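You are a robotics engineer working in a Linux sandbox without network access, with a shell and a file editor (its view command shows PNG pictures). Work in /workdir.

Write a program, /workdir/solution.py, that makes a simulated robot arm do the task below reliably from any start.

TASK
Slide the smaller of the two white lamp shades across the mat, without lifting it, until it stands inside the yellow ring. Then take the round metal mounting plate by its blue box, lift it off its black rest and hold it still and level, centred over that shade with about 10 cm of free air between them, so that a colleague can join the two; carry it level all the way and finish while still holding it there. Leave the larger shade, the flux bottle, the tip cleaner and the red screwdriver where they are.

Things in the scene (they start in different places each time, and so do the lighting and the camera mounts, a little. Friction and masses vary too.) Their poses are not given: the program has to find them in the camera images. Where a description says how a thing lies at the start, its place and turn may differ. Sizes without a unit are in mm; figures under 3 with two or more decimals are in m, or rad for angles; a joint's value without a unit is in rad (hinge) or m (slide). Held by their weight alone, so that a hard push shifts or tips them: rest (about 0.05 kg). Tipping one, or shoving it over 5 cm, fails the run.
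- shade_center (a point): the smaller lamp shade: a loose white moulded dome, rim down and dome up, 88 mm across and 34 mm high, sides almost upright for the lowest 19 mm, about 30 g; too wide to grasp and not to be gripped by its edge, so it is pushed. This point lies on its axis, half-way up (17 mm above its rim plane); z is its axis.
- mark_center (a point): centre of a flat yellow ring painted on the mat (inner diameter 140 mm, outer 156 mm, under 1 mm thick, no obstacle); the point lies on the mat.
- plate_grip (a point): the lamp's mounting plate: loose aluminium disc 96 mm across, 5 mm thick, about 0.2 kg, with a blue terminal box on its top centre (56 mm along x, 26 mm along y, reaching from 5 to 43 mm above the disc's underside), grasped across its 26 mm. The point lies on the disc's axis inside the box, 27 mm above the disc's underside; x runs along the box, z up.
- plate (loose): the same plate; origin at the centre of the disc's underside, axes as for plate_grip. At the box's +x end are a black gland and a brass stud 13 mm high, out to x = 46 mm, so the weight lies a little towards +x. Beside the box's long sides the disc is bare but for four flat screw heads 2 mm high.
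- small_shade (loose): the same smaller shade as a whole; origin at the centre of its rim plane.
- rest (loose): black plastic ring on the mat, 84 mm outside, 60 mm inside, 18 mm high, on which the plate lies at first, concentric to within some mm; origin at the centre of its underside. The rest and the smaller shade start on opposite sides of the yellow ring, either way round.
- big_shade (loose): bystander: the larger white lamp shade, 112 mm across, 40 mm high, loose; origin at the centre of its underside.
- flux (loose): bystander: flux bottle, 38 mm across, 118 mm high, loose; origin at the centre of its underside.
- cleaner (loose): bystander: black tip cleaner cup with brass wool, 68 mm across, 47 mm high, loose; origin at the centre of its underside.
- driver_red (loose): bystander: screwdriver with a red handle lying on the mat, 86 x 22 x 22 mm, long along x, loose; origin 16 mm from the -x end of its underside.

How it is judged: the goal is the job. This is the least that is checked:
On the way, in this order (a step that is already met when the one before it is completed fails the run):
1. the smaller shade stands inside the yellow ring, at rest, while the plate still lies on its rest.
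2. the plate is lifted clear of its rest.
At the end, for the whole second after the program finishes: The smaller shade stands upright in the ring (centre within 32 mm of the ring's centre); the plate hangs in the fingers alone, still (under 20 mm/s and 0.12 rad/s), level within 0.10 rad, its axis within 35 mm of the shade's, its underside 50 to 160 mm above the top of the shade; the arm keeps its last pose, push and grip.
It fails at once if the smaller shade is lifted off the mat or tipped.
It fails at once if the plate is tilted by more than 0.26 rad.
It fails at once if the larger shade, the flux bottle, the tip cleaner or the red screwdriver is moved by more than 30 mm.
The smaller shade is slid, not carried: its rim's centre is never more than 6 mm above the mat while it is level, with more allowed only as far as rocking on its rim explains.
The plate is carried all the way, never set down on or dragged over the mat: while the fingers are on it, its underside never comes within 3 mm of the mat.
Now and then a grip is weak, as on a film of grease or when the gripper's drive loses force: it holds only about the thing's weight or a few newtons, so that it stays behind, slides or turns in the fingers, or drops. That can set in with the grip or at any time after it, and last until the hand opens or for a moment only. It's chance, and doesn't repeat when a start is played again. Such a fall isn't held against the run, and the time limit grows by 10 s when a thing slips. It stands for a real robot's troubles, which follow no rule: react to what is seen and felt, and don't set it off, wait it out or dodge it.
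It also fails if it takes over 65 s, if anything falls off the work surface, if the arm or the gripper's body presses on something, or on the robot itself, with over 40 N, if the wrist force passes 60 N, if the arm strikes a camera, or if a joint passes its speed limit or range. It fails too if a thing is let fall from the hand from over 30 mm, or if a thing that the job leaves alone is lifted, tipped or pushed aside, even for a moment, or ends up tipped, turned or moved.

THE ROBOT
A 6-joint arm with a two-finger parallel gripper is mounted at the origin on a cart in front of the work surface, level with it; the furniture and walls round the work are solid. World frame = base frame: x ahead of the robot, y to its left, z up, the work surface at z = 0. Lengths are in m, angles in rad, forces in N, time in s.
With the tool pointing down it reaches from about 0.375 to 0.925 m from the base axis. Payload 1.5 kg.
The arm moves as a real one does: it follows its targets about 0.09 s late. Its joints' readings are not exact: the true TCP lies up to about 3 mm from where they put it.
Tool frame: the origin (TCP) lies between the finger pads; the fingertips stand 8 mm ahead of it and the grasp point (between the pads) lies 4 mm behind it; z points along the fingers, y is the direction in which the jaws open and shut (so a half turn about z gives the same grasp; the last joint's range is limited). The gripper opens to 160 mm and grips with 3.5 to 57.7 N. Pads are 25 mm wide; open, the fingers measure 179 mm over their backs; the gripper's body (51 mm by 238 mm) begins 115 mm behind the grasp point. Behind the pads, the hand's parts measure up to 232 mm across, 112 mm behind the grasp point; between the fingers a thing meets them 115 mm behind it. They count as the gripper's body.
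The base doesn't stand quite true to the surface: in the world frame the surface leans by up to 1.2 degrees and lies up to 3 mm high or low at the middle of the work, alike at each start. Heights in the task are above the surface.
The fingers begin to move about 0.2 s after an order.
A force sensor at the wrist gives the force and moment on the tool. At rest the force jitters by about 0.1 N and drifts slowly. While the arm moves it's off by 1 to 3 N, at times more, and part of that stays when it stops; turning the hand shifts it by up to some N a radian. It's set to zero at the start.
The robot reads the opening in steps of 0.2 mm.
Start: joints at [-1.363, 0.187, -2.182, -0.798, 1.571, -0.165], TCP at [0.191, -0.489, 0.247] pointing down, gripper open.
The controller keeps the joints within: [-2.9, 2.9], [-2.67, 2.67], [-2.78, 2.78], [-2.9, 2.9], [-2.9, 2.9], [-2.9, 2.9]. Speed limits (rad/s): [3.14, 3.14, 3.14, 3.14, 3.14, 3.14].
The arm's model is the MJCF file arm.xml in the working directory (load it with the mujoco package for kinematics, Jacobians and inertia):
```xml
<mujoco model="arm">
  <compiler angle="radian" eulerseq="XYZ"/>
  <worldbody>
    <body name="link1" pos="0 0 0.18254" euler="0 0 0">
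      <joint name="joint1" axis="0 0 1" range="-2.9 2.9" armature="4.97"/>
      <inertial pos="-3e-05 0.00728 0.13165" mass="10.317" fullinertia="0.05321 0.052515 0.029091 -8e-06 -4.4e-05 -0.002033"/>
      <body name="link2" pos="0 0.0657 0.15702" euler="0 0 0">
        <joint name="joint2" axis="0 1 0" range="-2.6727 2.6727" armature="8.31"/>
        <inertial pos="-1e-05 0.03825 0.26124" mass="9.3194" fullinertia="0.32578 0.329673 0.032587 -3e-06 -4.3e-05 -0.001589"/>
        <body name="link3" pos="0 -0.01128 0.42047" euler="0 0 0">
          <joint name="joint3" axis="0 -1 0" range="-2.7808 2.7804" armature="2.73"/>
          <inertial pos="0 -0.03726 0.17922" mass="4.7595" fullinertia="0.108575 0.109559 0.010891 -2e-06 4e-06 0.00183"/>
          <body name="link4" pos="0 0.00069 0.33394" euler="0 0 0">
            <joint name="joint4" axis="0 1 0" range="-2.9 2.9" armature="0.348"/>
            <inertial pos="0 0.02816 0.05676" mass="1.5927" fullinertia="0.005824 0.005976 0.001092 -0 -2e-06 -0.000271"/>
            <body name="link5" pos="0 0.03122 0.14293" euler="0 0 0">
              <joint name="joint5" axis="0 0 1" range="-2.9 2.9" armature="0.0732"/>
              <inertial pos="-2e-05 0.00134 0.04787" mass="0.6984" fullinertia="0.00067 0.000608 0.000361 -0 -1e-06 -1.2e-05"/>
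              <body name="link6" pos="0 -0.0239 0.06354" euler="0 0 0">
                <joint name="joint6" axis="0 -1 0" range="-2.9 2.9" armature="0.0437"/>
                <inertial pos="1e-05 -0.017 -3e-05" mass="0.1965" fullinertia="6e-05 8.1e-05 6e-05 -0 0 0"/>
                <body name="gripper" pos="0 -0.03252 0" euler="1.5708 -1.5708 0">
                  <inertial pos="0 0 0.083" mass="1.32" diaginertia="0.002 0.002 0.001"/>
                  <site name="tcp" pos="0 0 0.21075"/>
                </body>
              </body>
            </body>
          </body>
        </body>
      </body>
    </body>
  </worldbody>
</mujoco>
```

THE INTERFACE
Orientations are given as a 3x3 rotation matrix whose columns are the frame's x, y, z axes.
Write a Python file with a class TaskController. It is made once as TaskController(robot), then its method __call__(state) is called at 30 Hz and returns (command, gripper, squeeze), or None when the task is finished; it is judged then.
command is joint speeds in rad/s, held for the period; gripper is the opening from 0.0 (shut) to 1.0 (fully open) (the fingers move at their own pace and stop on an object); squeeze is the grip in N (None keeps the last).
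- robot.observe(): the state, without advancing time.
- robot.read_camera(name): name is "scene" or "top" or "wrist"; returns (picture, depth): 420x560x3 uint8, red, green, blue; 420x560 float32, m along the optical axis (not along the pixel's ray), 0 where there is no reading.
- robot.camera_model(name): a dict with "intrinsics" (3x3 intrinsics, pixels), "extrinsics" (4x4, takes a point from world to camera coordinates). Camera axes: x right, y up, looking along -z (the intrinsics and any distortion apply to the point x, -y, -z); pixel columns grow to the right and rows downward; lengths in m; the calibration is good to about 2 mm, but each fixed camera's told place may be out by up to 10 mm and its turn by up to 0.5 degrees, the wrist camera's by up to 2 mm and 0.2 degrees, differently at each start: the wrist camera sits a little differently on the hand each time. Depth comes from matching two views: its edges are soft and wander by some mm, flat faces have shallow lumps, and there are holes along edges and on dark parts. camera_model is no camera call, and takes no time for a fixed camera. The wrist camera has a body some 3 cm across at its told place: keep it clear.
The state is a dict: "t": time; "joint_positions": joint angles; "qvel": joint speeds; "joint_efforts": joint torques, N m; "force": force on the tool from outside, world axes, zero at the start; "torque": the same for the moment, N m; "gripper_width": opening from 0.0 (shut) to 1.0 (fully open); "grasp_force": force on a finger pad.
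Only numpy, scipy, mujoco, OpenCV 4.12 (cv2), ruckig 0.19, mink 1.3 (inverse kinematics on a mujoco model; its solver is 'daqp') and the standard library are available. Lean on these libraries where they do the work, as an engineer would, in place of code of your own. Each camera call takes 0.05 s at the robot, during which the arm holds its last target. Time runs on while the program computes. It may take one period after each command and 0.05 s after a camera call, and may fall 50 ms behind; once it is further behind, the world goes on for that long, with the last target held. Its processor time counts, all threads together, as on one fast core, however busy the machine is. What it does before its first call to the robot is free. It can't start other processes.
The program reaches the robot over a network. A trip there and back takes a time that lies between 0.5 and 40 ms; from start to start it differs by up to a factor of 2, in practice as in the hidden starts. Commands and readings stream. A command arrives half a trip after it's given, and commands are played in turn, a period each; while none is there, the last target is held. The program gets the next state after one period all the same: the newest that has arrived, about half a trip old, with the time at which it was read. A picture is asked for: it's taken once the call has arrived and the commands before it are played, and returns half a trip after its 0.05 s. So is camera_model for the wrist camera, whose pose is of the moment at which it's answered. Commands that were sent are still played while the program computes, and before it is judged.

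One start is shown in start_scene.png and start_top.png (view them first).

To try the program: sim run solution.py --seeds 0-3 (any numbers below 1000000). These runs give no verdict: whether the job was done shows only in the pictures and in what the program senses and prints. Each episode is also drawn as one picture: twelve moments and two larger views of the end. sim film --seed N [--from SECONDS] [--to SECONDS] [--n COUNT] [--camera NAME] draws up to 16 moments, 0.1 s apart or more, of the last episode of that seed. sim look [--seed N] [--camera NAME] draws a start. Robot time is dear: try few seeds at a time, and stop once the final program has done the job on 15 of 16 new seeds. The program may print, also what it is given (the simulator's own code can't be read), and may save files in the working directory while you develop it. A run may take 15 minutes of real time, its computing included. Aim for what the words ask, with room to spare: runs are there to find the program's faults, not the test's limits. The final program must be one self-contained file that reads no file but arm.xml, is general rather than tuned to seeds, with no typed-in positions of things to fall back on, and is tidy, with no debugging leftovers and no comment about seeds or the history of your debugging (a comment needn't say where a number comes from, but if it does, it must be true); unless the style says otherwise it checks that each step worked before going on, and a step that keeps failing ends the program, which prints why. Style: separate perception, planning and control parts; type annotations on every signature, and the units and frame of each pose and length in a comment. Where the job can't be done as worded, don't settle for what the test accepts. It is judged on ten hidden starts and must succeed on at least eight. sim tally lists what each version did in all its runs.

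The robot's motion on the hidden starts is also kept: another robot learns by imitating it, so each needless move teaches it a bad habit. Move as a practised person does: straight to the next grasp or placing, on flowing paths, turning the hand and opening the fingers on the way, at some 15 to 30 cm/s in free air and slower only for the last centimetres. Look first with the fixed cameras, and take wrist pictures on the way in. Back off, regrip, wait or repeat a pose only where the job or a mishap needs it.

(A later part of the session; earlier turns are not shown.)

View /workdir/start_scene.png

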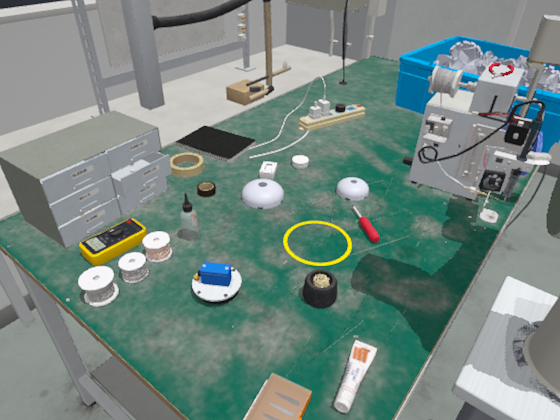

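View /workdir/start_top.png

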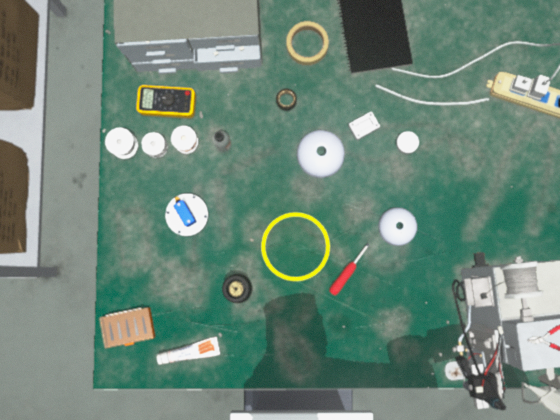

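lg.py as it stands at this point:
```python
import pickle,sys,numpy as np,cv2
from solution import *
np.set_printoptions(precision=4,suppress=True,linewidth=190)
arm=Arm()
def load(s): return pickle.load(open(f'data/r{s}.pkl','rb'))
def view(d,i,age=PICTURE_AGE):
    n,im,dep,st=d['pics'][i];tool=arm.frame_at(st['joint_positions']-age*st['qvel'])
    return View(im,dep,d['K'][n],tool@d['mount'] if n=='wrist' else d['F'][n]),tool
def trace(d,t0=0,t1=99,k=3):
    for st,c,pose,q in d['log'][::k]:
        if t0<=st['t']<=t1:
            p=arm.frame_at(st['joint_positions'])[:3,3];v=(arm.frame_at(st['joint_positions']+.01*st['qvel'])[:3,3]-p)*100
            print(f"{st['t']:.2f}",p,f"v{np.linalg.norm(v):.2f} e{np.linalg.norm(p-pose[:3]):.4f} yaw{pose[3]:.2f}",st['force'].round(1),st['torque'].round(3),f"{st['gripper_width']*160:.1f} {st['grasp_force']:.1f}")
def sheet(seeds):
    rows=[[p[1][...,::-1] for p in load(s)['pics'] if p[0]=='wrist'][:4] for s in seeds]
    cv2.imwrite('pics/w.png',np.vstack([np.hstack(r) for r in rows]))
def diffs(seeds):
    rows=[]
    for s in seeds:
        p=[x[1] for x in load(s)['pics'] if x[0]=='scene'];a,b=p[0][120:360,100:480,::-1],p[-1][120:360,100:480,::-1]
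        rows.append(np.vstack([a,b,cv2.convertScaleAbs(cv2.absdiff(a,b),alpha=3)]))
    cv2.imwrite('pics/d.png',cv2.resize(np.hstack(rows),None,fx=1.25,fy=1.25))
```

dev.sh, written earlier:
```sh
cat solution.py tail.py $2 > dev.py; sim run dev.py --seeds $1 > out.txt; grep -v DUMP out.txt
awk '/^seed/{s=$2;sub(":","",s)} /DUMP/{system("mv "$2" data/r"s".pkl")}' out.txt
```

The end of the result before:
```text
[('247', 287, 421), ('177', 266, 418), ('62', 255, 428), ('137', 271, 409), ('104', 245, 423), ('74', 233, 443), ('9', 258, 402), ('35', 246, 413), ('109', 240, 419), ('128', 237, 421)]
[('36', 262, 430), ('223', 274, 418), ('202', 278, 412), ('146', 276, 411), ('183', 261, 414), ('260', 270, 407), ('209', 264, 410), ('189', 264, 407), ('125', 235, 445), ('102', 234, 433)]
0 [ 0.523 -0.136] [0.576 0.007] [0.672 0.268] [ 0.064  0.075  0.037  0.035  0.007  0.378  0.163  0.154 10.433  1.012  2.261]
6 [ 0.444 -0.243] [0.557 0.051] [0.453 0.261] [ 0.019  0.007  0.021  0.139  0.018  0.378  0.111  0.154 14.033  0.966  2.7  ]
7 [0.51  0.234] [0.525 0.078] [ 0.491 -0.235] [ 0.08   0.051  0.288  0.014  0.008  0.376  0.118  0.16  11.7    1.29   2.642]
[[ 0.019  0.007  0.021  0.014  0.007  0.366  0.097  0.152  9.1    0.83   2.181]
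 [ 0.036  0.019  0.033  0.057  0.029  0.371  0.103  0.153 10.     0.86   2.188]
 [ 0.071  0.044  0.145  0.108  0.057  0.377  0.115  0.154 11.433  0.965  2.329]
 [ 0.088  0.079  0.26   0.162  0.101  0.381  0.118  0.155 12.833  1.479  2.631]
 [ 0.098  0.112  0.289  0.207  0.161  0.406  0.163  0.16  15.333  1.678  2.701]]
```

```bash
cd /workdir; bash dev.sh 177,62,137,223 | grep -v drawn; python -c "
from lg import *
diffs([177,62,137,223])"; awk 'length>120' solution.py; sed -n '1,/^class TaskController/p' solution.py | sed -n '1,80p;300,560p'
```

View /workdir/pics/d.png

```text
seed 177: ran (1.82 s, 0.25 s of it while the program computed)
  peaks (forces smoothed over 0.04 s; joint_speed as a share of its limit): {'wrist_N': 0.13, 'joint_speed': 0.0}
  printed:
     0.0 s  Giving up: the hand cannot get behind the shade without striking something.
seed 62: ran (15.99 s, 0.35 s of it while the program computed)
  peaks (forces smoothed over 0.04 s; joint_speed as a share of its limit): {'wrist_N': 4.65, 'joint_speed': 0.46}
  printed:
     8.4 s  The shade stands 9 mm from the ring's centre.
    14.6 s  Done: the plate hangs 100 mm over the shade, 3 mm off its axis, tilted 0.005 rad.
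seed 137: ran (16.79 s, 0.33 s of it while the program computed)
  peaks (forces smoothed over 0.04 s; joint_speed as a share of its limit): {'wrist_N': 5.16, 'joint_speed': 0.34}
  printed:
     9.2 s  The shade stands 2 mm from the ring's centre.
    15.4 s  Done: the plate hangs 100 mm over the shade, 5 mm off its axis, tilted 0.005 rad.
seed 223: ran (14.94 s, 0.31 s of it while the program computed)
  peaks (forces smoothed over 0.04 s; joint_speed as a share of its limit): {'wrist_N': 4.9, 'joint_speed': 0.32}
  printed:
     7.6 s  The shade stands 7 mm from the ring's centre.
    13.6 s  Done: the plate hangs 100 mm over the shade, 0 mm off its axis, tilted 0.005 rad.
4 run
"""Slide the small lamp shade into the yellow ring, then hold the mounting plate over it.

Units are m, rad, s and N throughout. Frames:
  world   the robot's base frame; "xy" is a world x, y pair and "height" is measured up from the mat.
  tool    origin at the TCP, z along the fingers, y along the jaws' travel.
A hand "pose" is the 6-vector [x, y, z, yaw, lean_x, lean_y] in the world frame: the TCP's place,
the heading of the tool's x axis, and a rotation vector that leans the hand from straight down.
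"""
from __future__ import annotations

import itertools
from dataclasses import dataclass
from pathlib import Path
from typing import Any, Callable, Generator

import cv2
import mink
import mujoco
import numpy as np
from scipy.interpolate import BSpline
from scipy.ndimage import uniform_filter1d
from scipy.optimize import least_squares
from scipy.spatial import KDTree
from scipy.spatial.transform import Rotation

Array = np.ndarray
Command = tuple[Array, float, float]  # joint speeds (rad/s), opening (0..1), squeeze (N)
Steps = Generator[Command, None, Any]

PERIOD = 1 / 30  # s

# The things, m. Plate heights are along its axis from the disc's underside.
RING_RADIUS = 0.074  # to the middle of the paint
SHADE_RADIUS = 0.044
SHADE_HEIGHT = 0.034
SHADE_HOLE = 0.009  # radius of the opening in the dome's top
DOME_POWER = 2.7  # exponent of the superellipse that stands for the dome's profile
DISC_RADIUS = 0.048
DISC_TOP = 0.005
BOX_TOP = 0.043
BOX_LENGTH = 0.056
BOX_WIDTH = 0.026
BALANCE = 0.002  # rough offset of the plate's weight towards its gland
REST_RADIUS = 0.042
REST_HEIGHT = 0.018
FLUX_HEIGHT = 0.118
DRIVER_HEIGHT = 0.022
DRIVER_REACH = 0.095  # from the middle of the screwdriver's handle to the tip of its shaft

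# The hand, m, tool frame.
FULL_OPENING = 0.160
TIP_AHEAD = 0.008  # fingertips beyond the TCP
PAD_HALF_WIDTH = 0.0125
PUSH_EDGE = 0.009  # along x, from the TCP to where a fingertip's edge meets the shade

# The job.
PUSH_OPENING = 0.048  # m; the two fingers' edges cradle the shade's wall from behind
PUSH_HEIGHT = 0.017  # m, TCP above the mat
RUN_UP = 0.016  # m left between fingers and shade when the hand comes down
GRASP_OPENING = 0.060  # m
GRASP_HEIGHT = 0.020  # m, TCP above the disc's underside
SQUEEZE = 40.0  # N
FREE_AIR = 0.100  # m between the shade's top and the plate's underside
OFF_CENTRE = 0.019  # m from the ring's centre that the shade may be aimed when the centre is crowded
SHADE_TOLERANCE = 0.026  # m off the ring's centre up to which all of the shade is inside the paint
FREE_SPEED = 0.28  # m/s
CARRY_SPEED = 0.20  # m/s
PUSH_SPEED = 0.12  # m/s
LOOK_SPEED = 0.12  # m/s where a wrist picture is taken on the way
TOUCH_SPEED = 0.06  # m/s
BUMP_FORCE = 15.0  # N of change at the wrist that counts as a collision
MAX_TRIES = 5


class Mishap(Exception):
    """A step went wrong in a way that another try may mend; the message says how."""


class StepFailed(Exception):
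    """The job cannot be completed; the message says why."""
            break
        blob = thin(view.points[labels == label], 1000)
        middle = np.median(blob, axis=0)
        if np.percentile(np.linalg.norm(blob - middle, axis=1), 90) > BOX_LENGTH:
            continue
        around = view.near(middle, DISC_RADIUS + 0.005)
        below = float(np.percentile(blob[:, 2], 80)) - view.points[..., 2]
        disc = shrink(view.pale & around & (below > 0.018) & (below < 0.065), 5)
        if disc.sum() < 40:
            continue
        plane = fit_plane(view.points[disc])
        normal = normal_of(plane)
        lid_plane = plane + [0.0, 0.0, (BOX_TOP - DISC_TOP) / normal[2]]
        lid = view.blue & around & (view.points[..., 2] > plane_z(lid_plane, view.points) - 0.008)
        if lid.sum() < 40:
            continue
        axes = Rotation.from_rotvec([*lean_of(normal), 0.0]).as_matrix()
        outline = view.project(lid, lid_plane) @ axes
        centre, sides, degrees = cv2.minAreaRect(outline[:, :2].astype(np.float32))
        if abs(max(sides) - BOX_LENGTH) > 0.016 or abs(min(sides) - BOX_WIDTH) > 0.014:
            continue
        along = axes[:, :2] @ heading(np.radians(degrees + (90 if sides[0] < sides[1] else 0)))
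        origin = axes @ [*centre, outline[0, 2] - BOX_TOP]
        stud = view.points[view.coloured(12, 32, 90) & around & (view.height > 0.008)]
        return Plate(origin, normal, -along if np.sum(np.sign((stud - origin) @ along)) < 0 else along)
    return None


def find_driver(view: View) -> tuple[Array, Array]:
    """World xy (m) on the screwdriver's handle and on its shaft, which depth shows poorly; empty if unseen."""
    red = (view.coloured(0, 5, 150) | view.coloured(170, 180, 150)) & view.valid & (np.abs(view.height) < 0.035)
    count, labels, stats, _ = cv2.connectedComponentsWithStats(red.astype(np.uint8))
    if count < 2 or stats[1:, cv2.CC_STAT_AREA].max() < 40:
        return np.empty((0, 2)), np.empty((0, 2))
    axis_plane = view.mat + [0.0, 0.0, DRIVER_HEIGHT / 2]
    handle = view.project(labels == 1 + stats[1:, cv2.CC_STAT_AREA].argmax(), axis_plane)[:, :2]
    middle = handle.mean(axis=0)
    axis = np.linalg.svd(handle - middle, full_matrices=False)[2][0]
    around = view.near(middle, DRIVER_REACH + 0.02) & view.valid
    streaks = cv2.morphologyEx(view.value, cv2.MORPH_TOPHAT, np.ones((7, 7), np.uint8))
    shine = rasterise(view.project(around, axis_plane)[:, :2], streaks[around])
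    shafts = [middle + np.outer(np.linspace(0.04, DRIVER_REACH, 10), side * axis) for side in (1, -1)]
    return handle, max(shafts, key=lambda shaft: np.median(shine[to_cells(shaft)]))


def find_relief(view: View, shift: Array, robot_parts: Array) -> Array:
    """Overhead grid of heights (m) of all that is seen, but for the robot.

    `shift` (m, world xy) is added to the points; `robot_parts` are rows of [x, y, bottom z, radius] (m, world).
    """
    step = cv2.morphologyEx(view.depth, cv2.MORPH_GRADIENT, np.ones((3, 3), np.uint8))
    proud = view.valid & (view.height > 0.009) & ~view.coloured(60, 95, 60)
    proud = cv2.medianBlur(proud.astype(np.uint8), 5) > 0
    solid = proud & view.valid & (step < 0.04) & ~view.near(np.zeros(2), 0.25)
    xy, height = view.points[solid][:, :2] + shift, view.height[solid]
    for x, y, bottom, radius in robot_parts:
        other = (np.hypot(xy[:, 0] - x, xy[:, 1] - y) > radius + 0.025) | (height < bottom - 0.025)
        xy, height = xy[other], height[other]
    return rasterise(xy, height)


@dataclass
class Scene:
    """What is known of the work surface, in the world frame (m)."""
    mat: Array  # plane [a, b, c]
    ring: Array  # xy
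    shade: Array  # xy
    rest: Array  # xy
    plate: Plate
    shaft: Array  # rows of xy along the screwdriver's shaft
    clutter: Array  # overhead grid of the heights of everything else
    clutter_shift: Array  # xy to add to the grid's coordinates

    def above(self, xy: Array, height: float) -> Array:
        """World point (m) at a height above the mat."""
        return np.array([xy[0], xy[1], plane_z(self.mat, xy) + height])

    def shade_in_ring(self) -> bool:
        """Whether the shade was last seen wholly inside the ring."""
        return np.linalg.norm(self.shade - self.ring) < SHADE_TOLERANCE

    def plate_on_rest(self) -> bool:
        """Whether the plate was last seen lying on its rest."""
        return np.linalg.norm(self.plate.origin - self.above(self.rest, REST_HEIGHT)) < 0.03

    def taken(self, xy: Array) -> bool:
        """Whether the clutter covers most of the ground close round a world xy (m)."""
        around = xy - self.clutter_shift + 0.025 * heading(np.arange(8) * np.pi / 4)
        return np.median(self.clutter[to_cells(around)]) > 0

    def register(self, shift: Array, mat: Array) -> None:
        """Move everything by `shift` (m, world xy) and on to a better estimate of the mat's plane."""
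        height = self.plate.origin[2] - plane_z(self.mat, self.plate.origin)
        self.mat = mat
        self.plate.origin = self.above(self.plate.origin[:2] + shift, height)
        self.ring, self.shade, self.rest = self.ring + shift, self.shade + shift, self.rest + shift
        self.shaft, self.clutter_shift = self.shaft + shift, self.clutter_shift + shift


def survey(top: View, side: View, hand: Array) -> Scene:
    """The scene as the two fixed cameras see it while the hand is at the pose `hand`."""
    ring, shade, plate = find_ring(top), find_shade(top), find_plate(top)
    for name, thing in (("yellow ring", ring), ("smaller shade", shade), ("plate", plate)):
        if thing is None:
            raise Mishap(f"the {name} is not to be seen")
    parts = robot_parts(hand, FULL_OPENING)
    clutter = find_relief(top, np.zeros(2), parts)
    shift, slope = np.zeros(2), top.mat[:2]
    side_ring = find_ring(side)
    if side_ring is not None and np.linalg.norm(side_ring - ring) < 0.05:
        side_relief = find_relief(side, ring - side_ring, parts)
        clutter = np.maximum(clutter, side_relief * (side_relief > 0.07))
        shift, slope = (side_ring - ring) / 2, (slope + side.mat[:2]) / 2
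    # The shade and the plate are not clutter, nor is the low fringe that soft depth edges draw round them.
    own = np.zeros(GRID_SHAPE, np.float32)
    for margin, height in ((0.016, 0.032), (0.008, 0.09)):
        paint_disc(own, shade, SHADE_RADIUS + margin, height)
        paint_disc(own, plate.origin[:2], DISC_RADIUS + margin, height)
    clutter[clutter < own] = 0.0
    handle, shaft = find_driver(top)
    clutter = np.maximum(clutter, rasterise(handle, DRIVER_HEIGHT))
    # Depth misses the bottle's thin nozzle, so whatever may be the bottle is given its full height.
    bottle = cv2.dilate((clutter > 0.07).astype(np.float32), np.ones((3, 3), np.uint8))
    clutter = np.maximum(clutter, FLUX_HEIGHT * bottle)
    scene = Scene(top.mat, ring, shade, plate.origin[:2], plate, shaft, clutter, np.zeros(2))
    # From this far off, depth tells the plate's tilt and height less well than its lying on the rest does.
    along = np.r_[heading(np.arctan2(plate.along[1], plate.along[0])), 0.0]
    scene.plate = Plate(scene.above(scene.rest, REST_HEIGHT), normal_of(slope), along)
    scene.register(shift, np.r_[slope, -slope @ ring])
    return scene


# --------------------------------------------------------------------------------------------------
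# Planning
# --------------------------------------------------------------------------------------------------

LAYER = 0.008  # m between the heights at which free space is tabulated
TURN_LENGTH = 0.17  # m of travel that one rad of turning counts as
ACCELERATION = 0.7  # m/s^2, along and across a path
YAW_RANGE = 2.7  # rad that the hand may turn either way from the arm's plane
REACH = (0.38, 0.92)  # m from the base axis to the wrist
WRIST_BEHIND = 0.243  # m from the TCP back to the wrist's centre
ARM_OFFSET = 0.086  # m from the arm's plane through the base axis, leftwards to the TCP


class FreeSpace:
    """Horizontal distance to the nearest obstacle that reaches up to a given height."""

    def __init__(self, scene: Scene, *things: str) -> None:
        """The obstacles are the clutter and those of "rest", "shade" and "plate" that are named."""
        self.mat, self.shift = scene.mat, scene.clutter_shift
        self.relief = scene.clutter.copy()
        if "rest" in things:
            paint_disc(self.relief, scene.rest - self.shift, REST_RADIUS, REST_HEIGHT)
        if "shade" in things:
            paint_disc(self.relief, scene.shade - self.shift, SHADE_RADIUS, SHADE_HEIGHT)
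        if "plate" in things:
            origin = scene.plate.origin
            base = origin[2] - plane_z(scene.mat, origin)
            paint_disc(self.relief, origin[:2] - self.shift, DISC_RADIUS, max(base, 0.0) + DISC_TOP)
            paint_disc(self.relief, origin[:2] - self.shift, BOX_LENGTH / 2, base + BOX_TOP)
        self.distance = np.stack([cv2.distanceTransform((self.relief <= level).astype(np.uint8), cv2.DIST_L2, 5)
                                  for level in np.arange(0.0, self.relief.max() + LAYER, LAYER)])

    def tallest(self, xy: Array, radius: float) -> float:
        """Greatest height (m) within `radius` (m) of a world xy (m)."""
        window = np.zeros(GRID_SHAPE, np.float32)
        paint_disc(window, xy - self.shift, radius, 1.0)
        return float((self.relief * window).max())

    def clearance(self, parts: Array, headroom: Array | float) -> Array:
        """Free distance (m) round parts [x, y, bottom z, radius] (m, world) lowered by `headroom` (m)."""
        height = parts[..., 2] - plane_z(self.mat, parts) - headroom
        layer = np.clip((height / LAYER).astype(int), 0, len(self.distance) - 1)
        return CELL * self.distance[(layer, *to_cells(parts[..., :2] - self.shift))] - parts[..., 3]


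def robot_parts(poses: Array, opening: float, loaded: bool = False) -> Array:
    """Upright cylinders [x, y, bottom z, radius] (m, world) covering, at each pose, the two fingers, hand and wrist."""
    finger = opening / 2 + 0.005
    # Rows of [ahead, left, bottom above the TCP, radius], m: the hand's along its yaw, the arm's along its plane.
    hand = [[0.0, side * finger, -TIP_AHEAD, 0.013] for side in (1, -1)]
    hand += [[0.0, left, 0.115, 0.036] for left in np.linspace(-0.094, 0.094, 5)]
    hand += [[0.079, -0.012, 0.165, 0.028]]
    if loaded:
        hand += [[0.0, 0.0, -GRASP_HEIGHT, DISC_RADIUS]]
    arm = [[0.0, 0.0, 0.19, 0.05], [-0.10, 0.0, 0.22, 0.05], [-0.206, 0.0, 0.21, 0.055], [-0.206, -0.07, 0.21, 0.06]]
    groups = []
    lean_x, lean_y = poses[..., 4, None], poses[..., 5, None]
    for rows, angle, tips in ((np.array(hand), poses[..., 3], 1.0), (np.array(arm), arm_heading(poses), 0.0)):
        c, s = np.cos(angle)[..., None], np.sin(angle)[..., None]
        x, y, z = c * rows[:, 0] - s * rows[:, 1], s * rows[:, 0] + c * rows[:, 1], rows[:, 2]
        offsets = np.stack([x + lean_y * z, y - lean_x * z, z + tips * (lean_x * y - lean_y * x)], -1)
        radii = np.broadcast_to(rows[:, 3:], (*x.shape, 1))
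        groups.append(np.concatenate([poses[..., None, :3] + offsets, radii], -1))
    return np.concatenate(groups, -2)


def wrist_place(poses: Array) -> Array:
    """World xy (m) of the wrist's centre when the hand is at the given poses."""
    return poses[..., :2] + WRIST_BEHIND * np.stack([poses[..., 5], -poses[..., 4]], -1)


def arm_heading(poses: Array) -> Array:
    """World heading (rad) of the arm's plane when the hand is at the given poses."""
    wrist = wrist_place(poses)
    reach = np.maximum(np.linalg.norm(wrist, axis=-1), ARM_OFFSET)
    return np.arctan2(wrist[..., 1], wrist[..., 0]) - np.arcsin(ARM_OFFSET / reach)


def reachable(poses: Array) -> Array:
    """Whether each hand pose near the mat is within the arm's reach and the last joint's range."""
    reach = np.linalg.norm(wrist_place(poses), axis=-1)
    return (reach > REACH[0]) & (reach < REACH[1]) & (np.abs(poses[..., 3] - arm_heading(poses)) < YAW_RANGE)


def spline_basis(controls: int, degree: int, samples: int) -> Array:
    """Matrix that takes control points to samples of the clamped B-spline through the first and last."""
    knots = np.r_[np.zeros(degree), np.linspace(0, 1, controls - degree + 1), np.ones(degree)]
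    return BSpline.design_matrix(np.linspace(0, 1, samples), knots, degree).toarray()


def with_speed(poses: Array, speed: Array | float) -> Array:
    """A route: rows of a hand pose followed by the speed limit (m/s) there."""
    return np.column_stack([poses, np.broadcast_to(speed, len(poses))])


def plan_line(start: Array, goal: Array, first_speed: float, last_speed: float) -> Array:
    """Straight route between two hand poses, with speed limits (m/s) for its ends."""
    return with_speed(np.linspace(start, goal, 12), np.linspace(first_speed, last_speed, 12))


def raised(pose: Array, distance: float) -> Array:
    """The hand pose drawn back by `distance` (m) along the fingers."""
    return np.r_[pose[:3] - distance * tool_frame(pose)[:3, 2], pose[3:]]


def plan_arc(space: FreeSpace, start: Array, goal: Array, opening: float, speed: float,
             loaded: bool = False, from_above: bool = True) -> Array:
    """The shortest of a family of smooth routes between two hand poses that keeps clear of things.

    It leaves and arrives along the fingers; unless `from_above`, it may also arrive level.
    """
    chord = goal[:3] - start[:3]
    span = np.linalg.norm(chord[:2])
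    left = np.array([-chord[1], chord[0], 0.0])
    up = np.array([0.0, 0.0, 1.0])
    bend = min(0.035, 0.15 * span)
    rises = bend + np.array([0.0, 0.025, 0.06, 0.12]) + 0.4 * max(chord[2], 0.0)
    falls = bend + np.array([0.0, 0.05, 0.12, 0.2]) + 0.3 * max(-chord[2], 0.0)
    arrivals = [raised(goal, fall)[:3] for fall in falls]
    if not from_above:
        arrivals[-1] = goal[:3] - chord * [0.25, 0.25, 0.0]
    controls = []
    for rise, arrival, sag, bow in itertools.product(rises, arrivals, (0.0, 0.5), (0.0, -0.12, 0.12, -0.3, 0.3)):
        departure = raised(start, rise)[:3]
        middle = (departure + arrival) / 2 + bow * left + sag * abs(departure[2] - arrival[2]) * up
        controls.append([start[:3], departure, middle, arrival, goal[:3]])
    places = spline_basis(5, 2, 48) @ np.array(controls)
    moves = np.diff(places, axis=1, prepend=places[:, :1])
    strides = np.linalg.norm(moves, axis=2) + 1e-9
```

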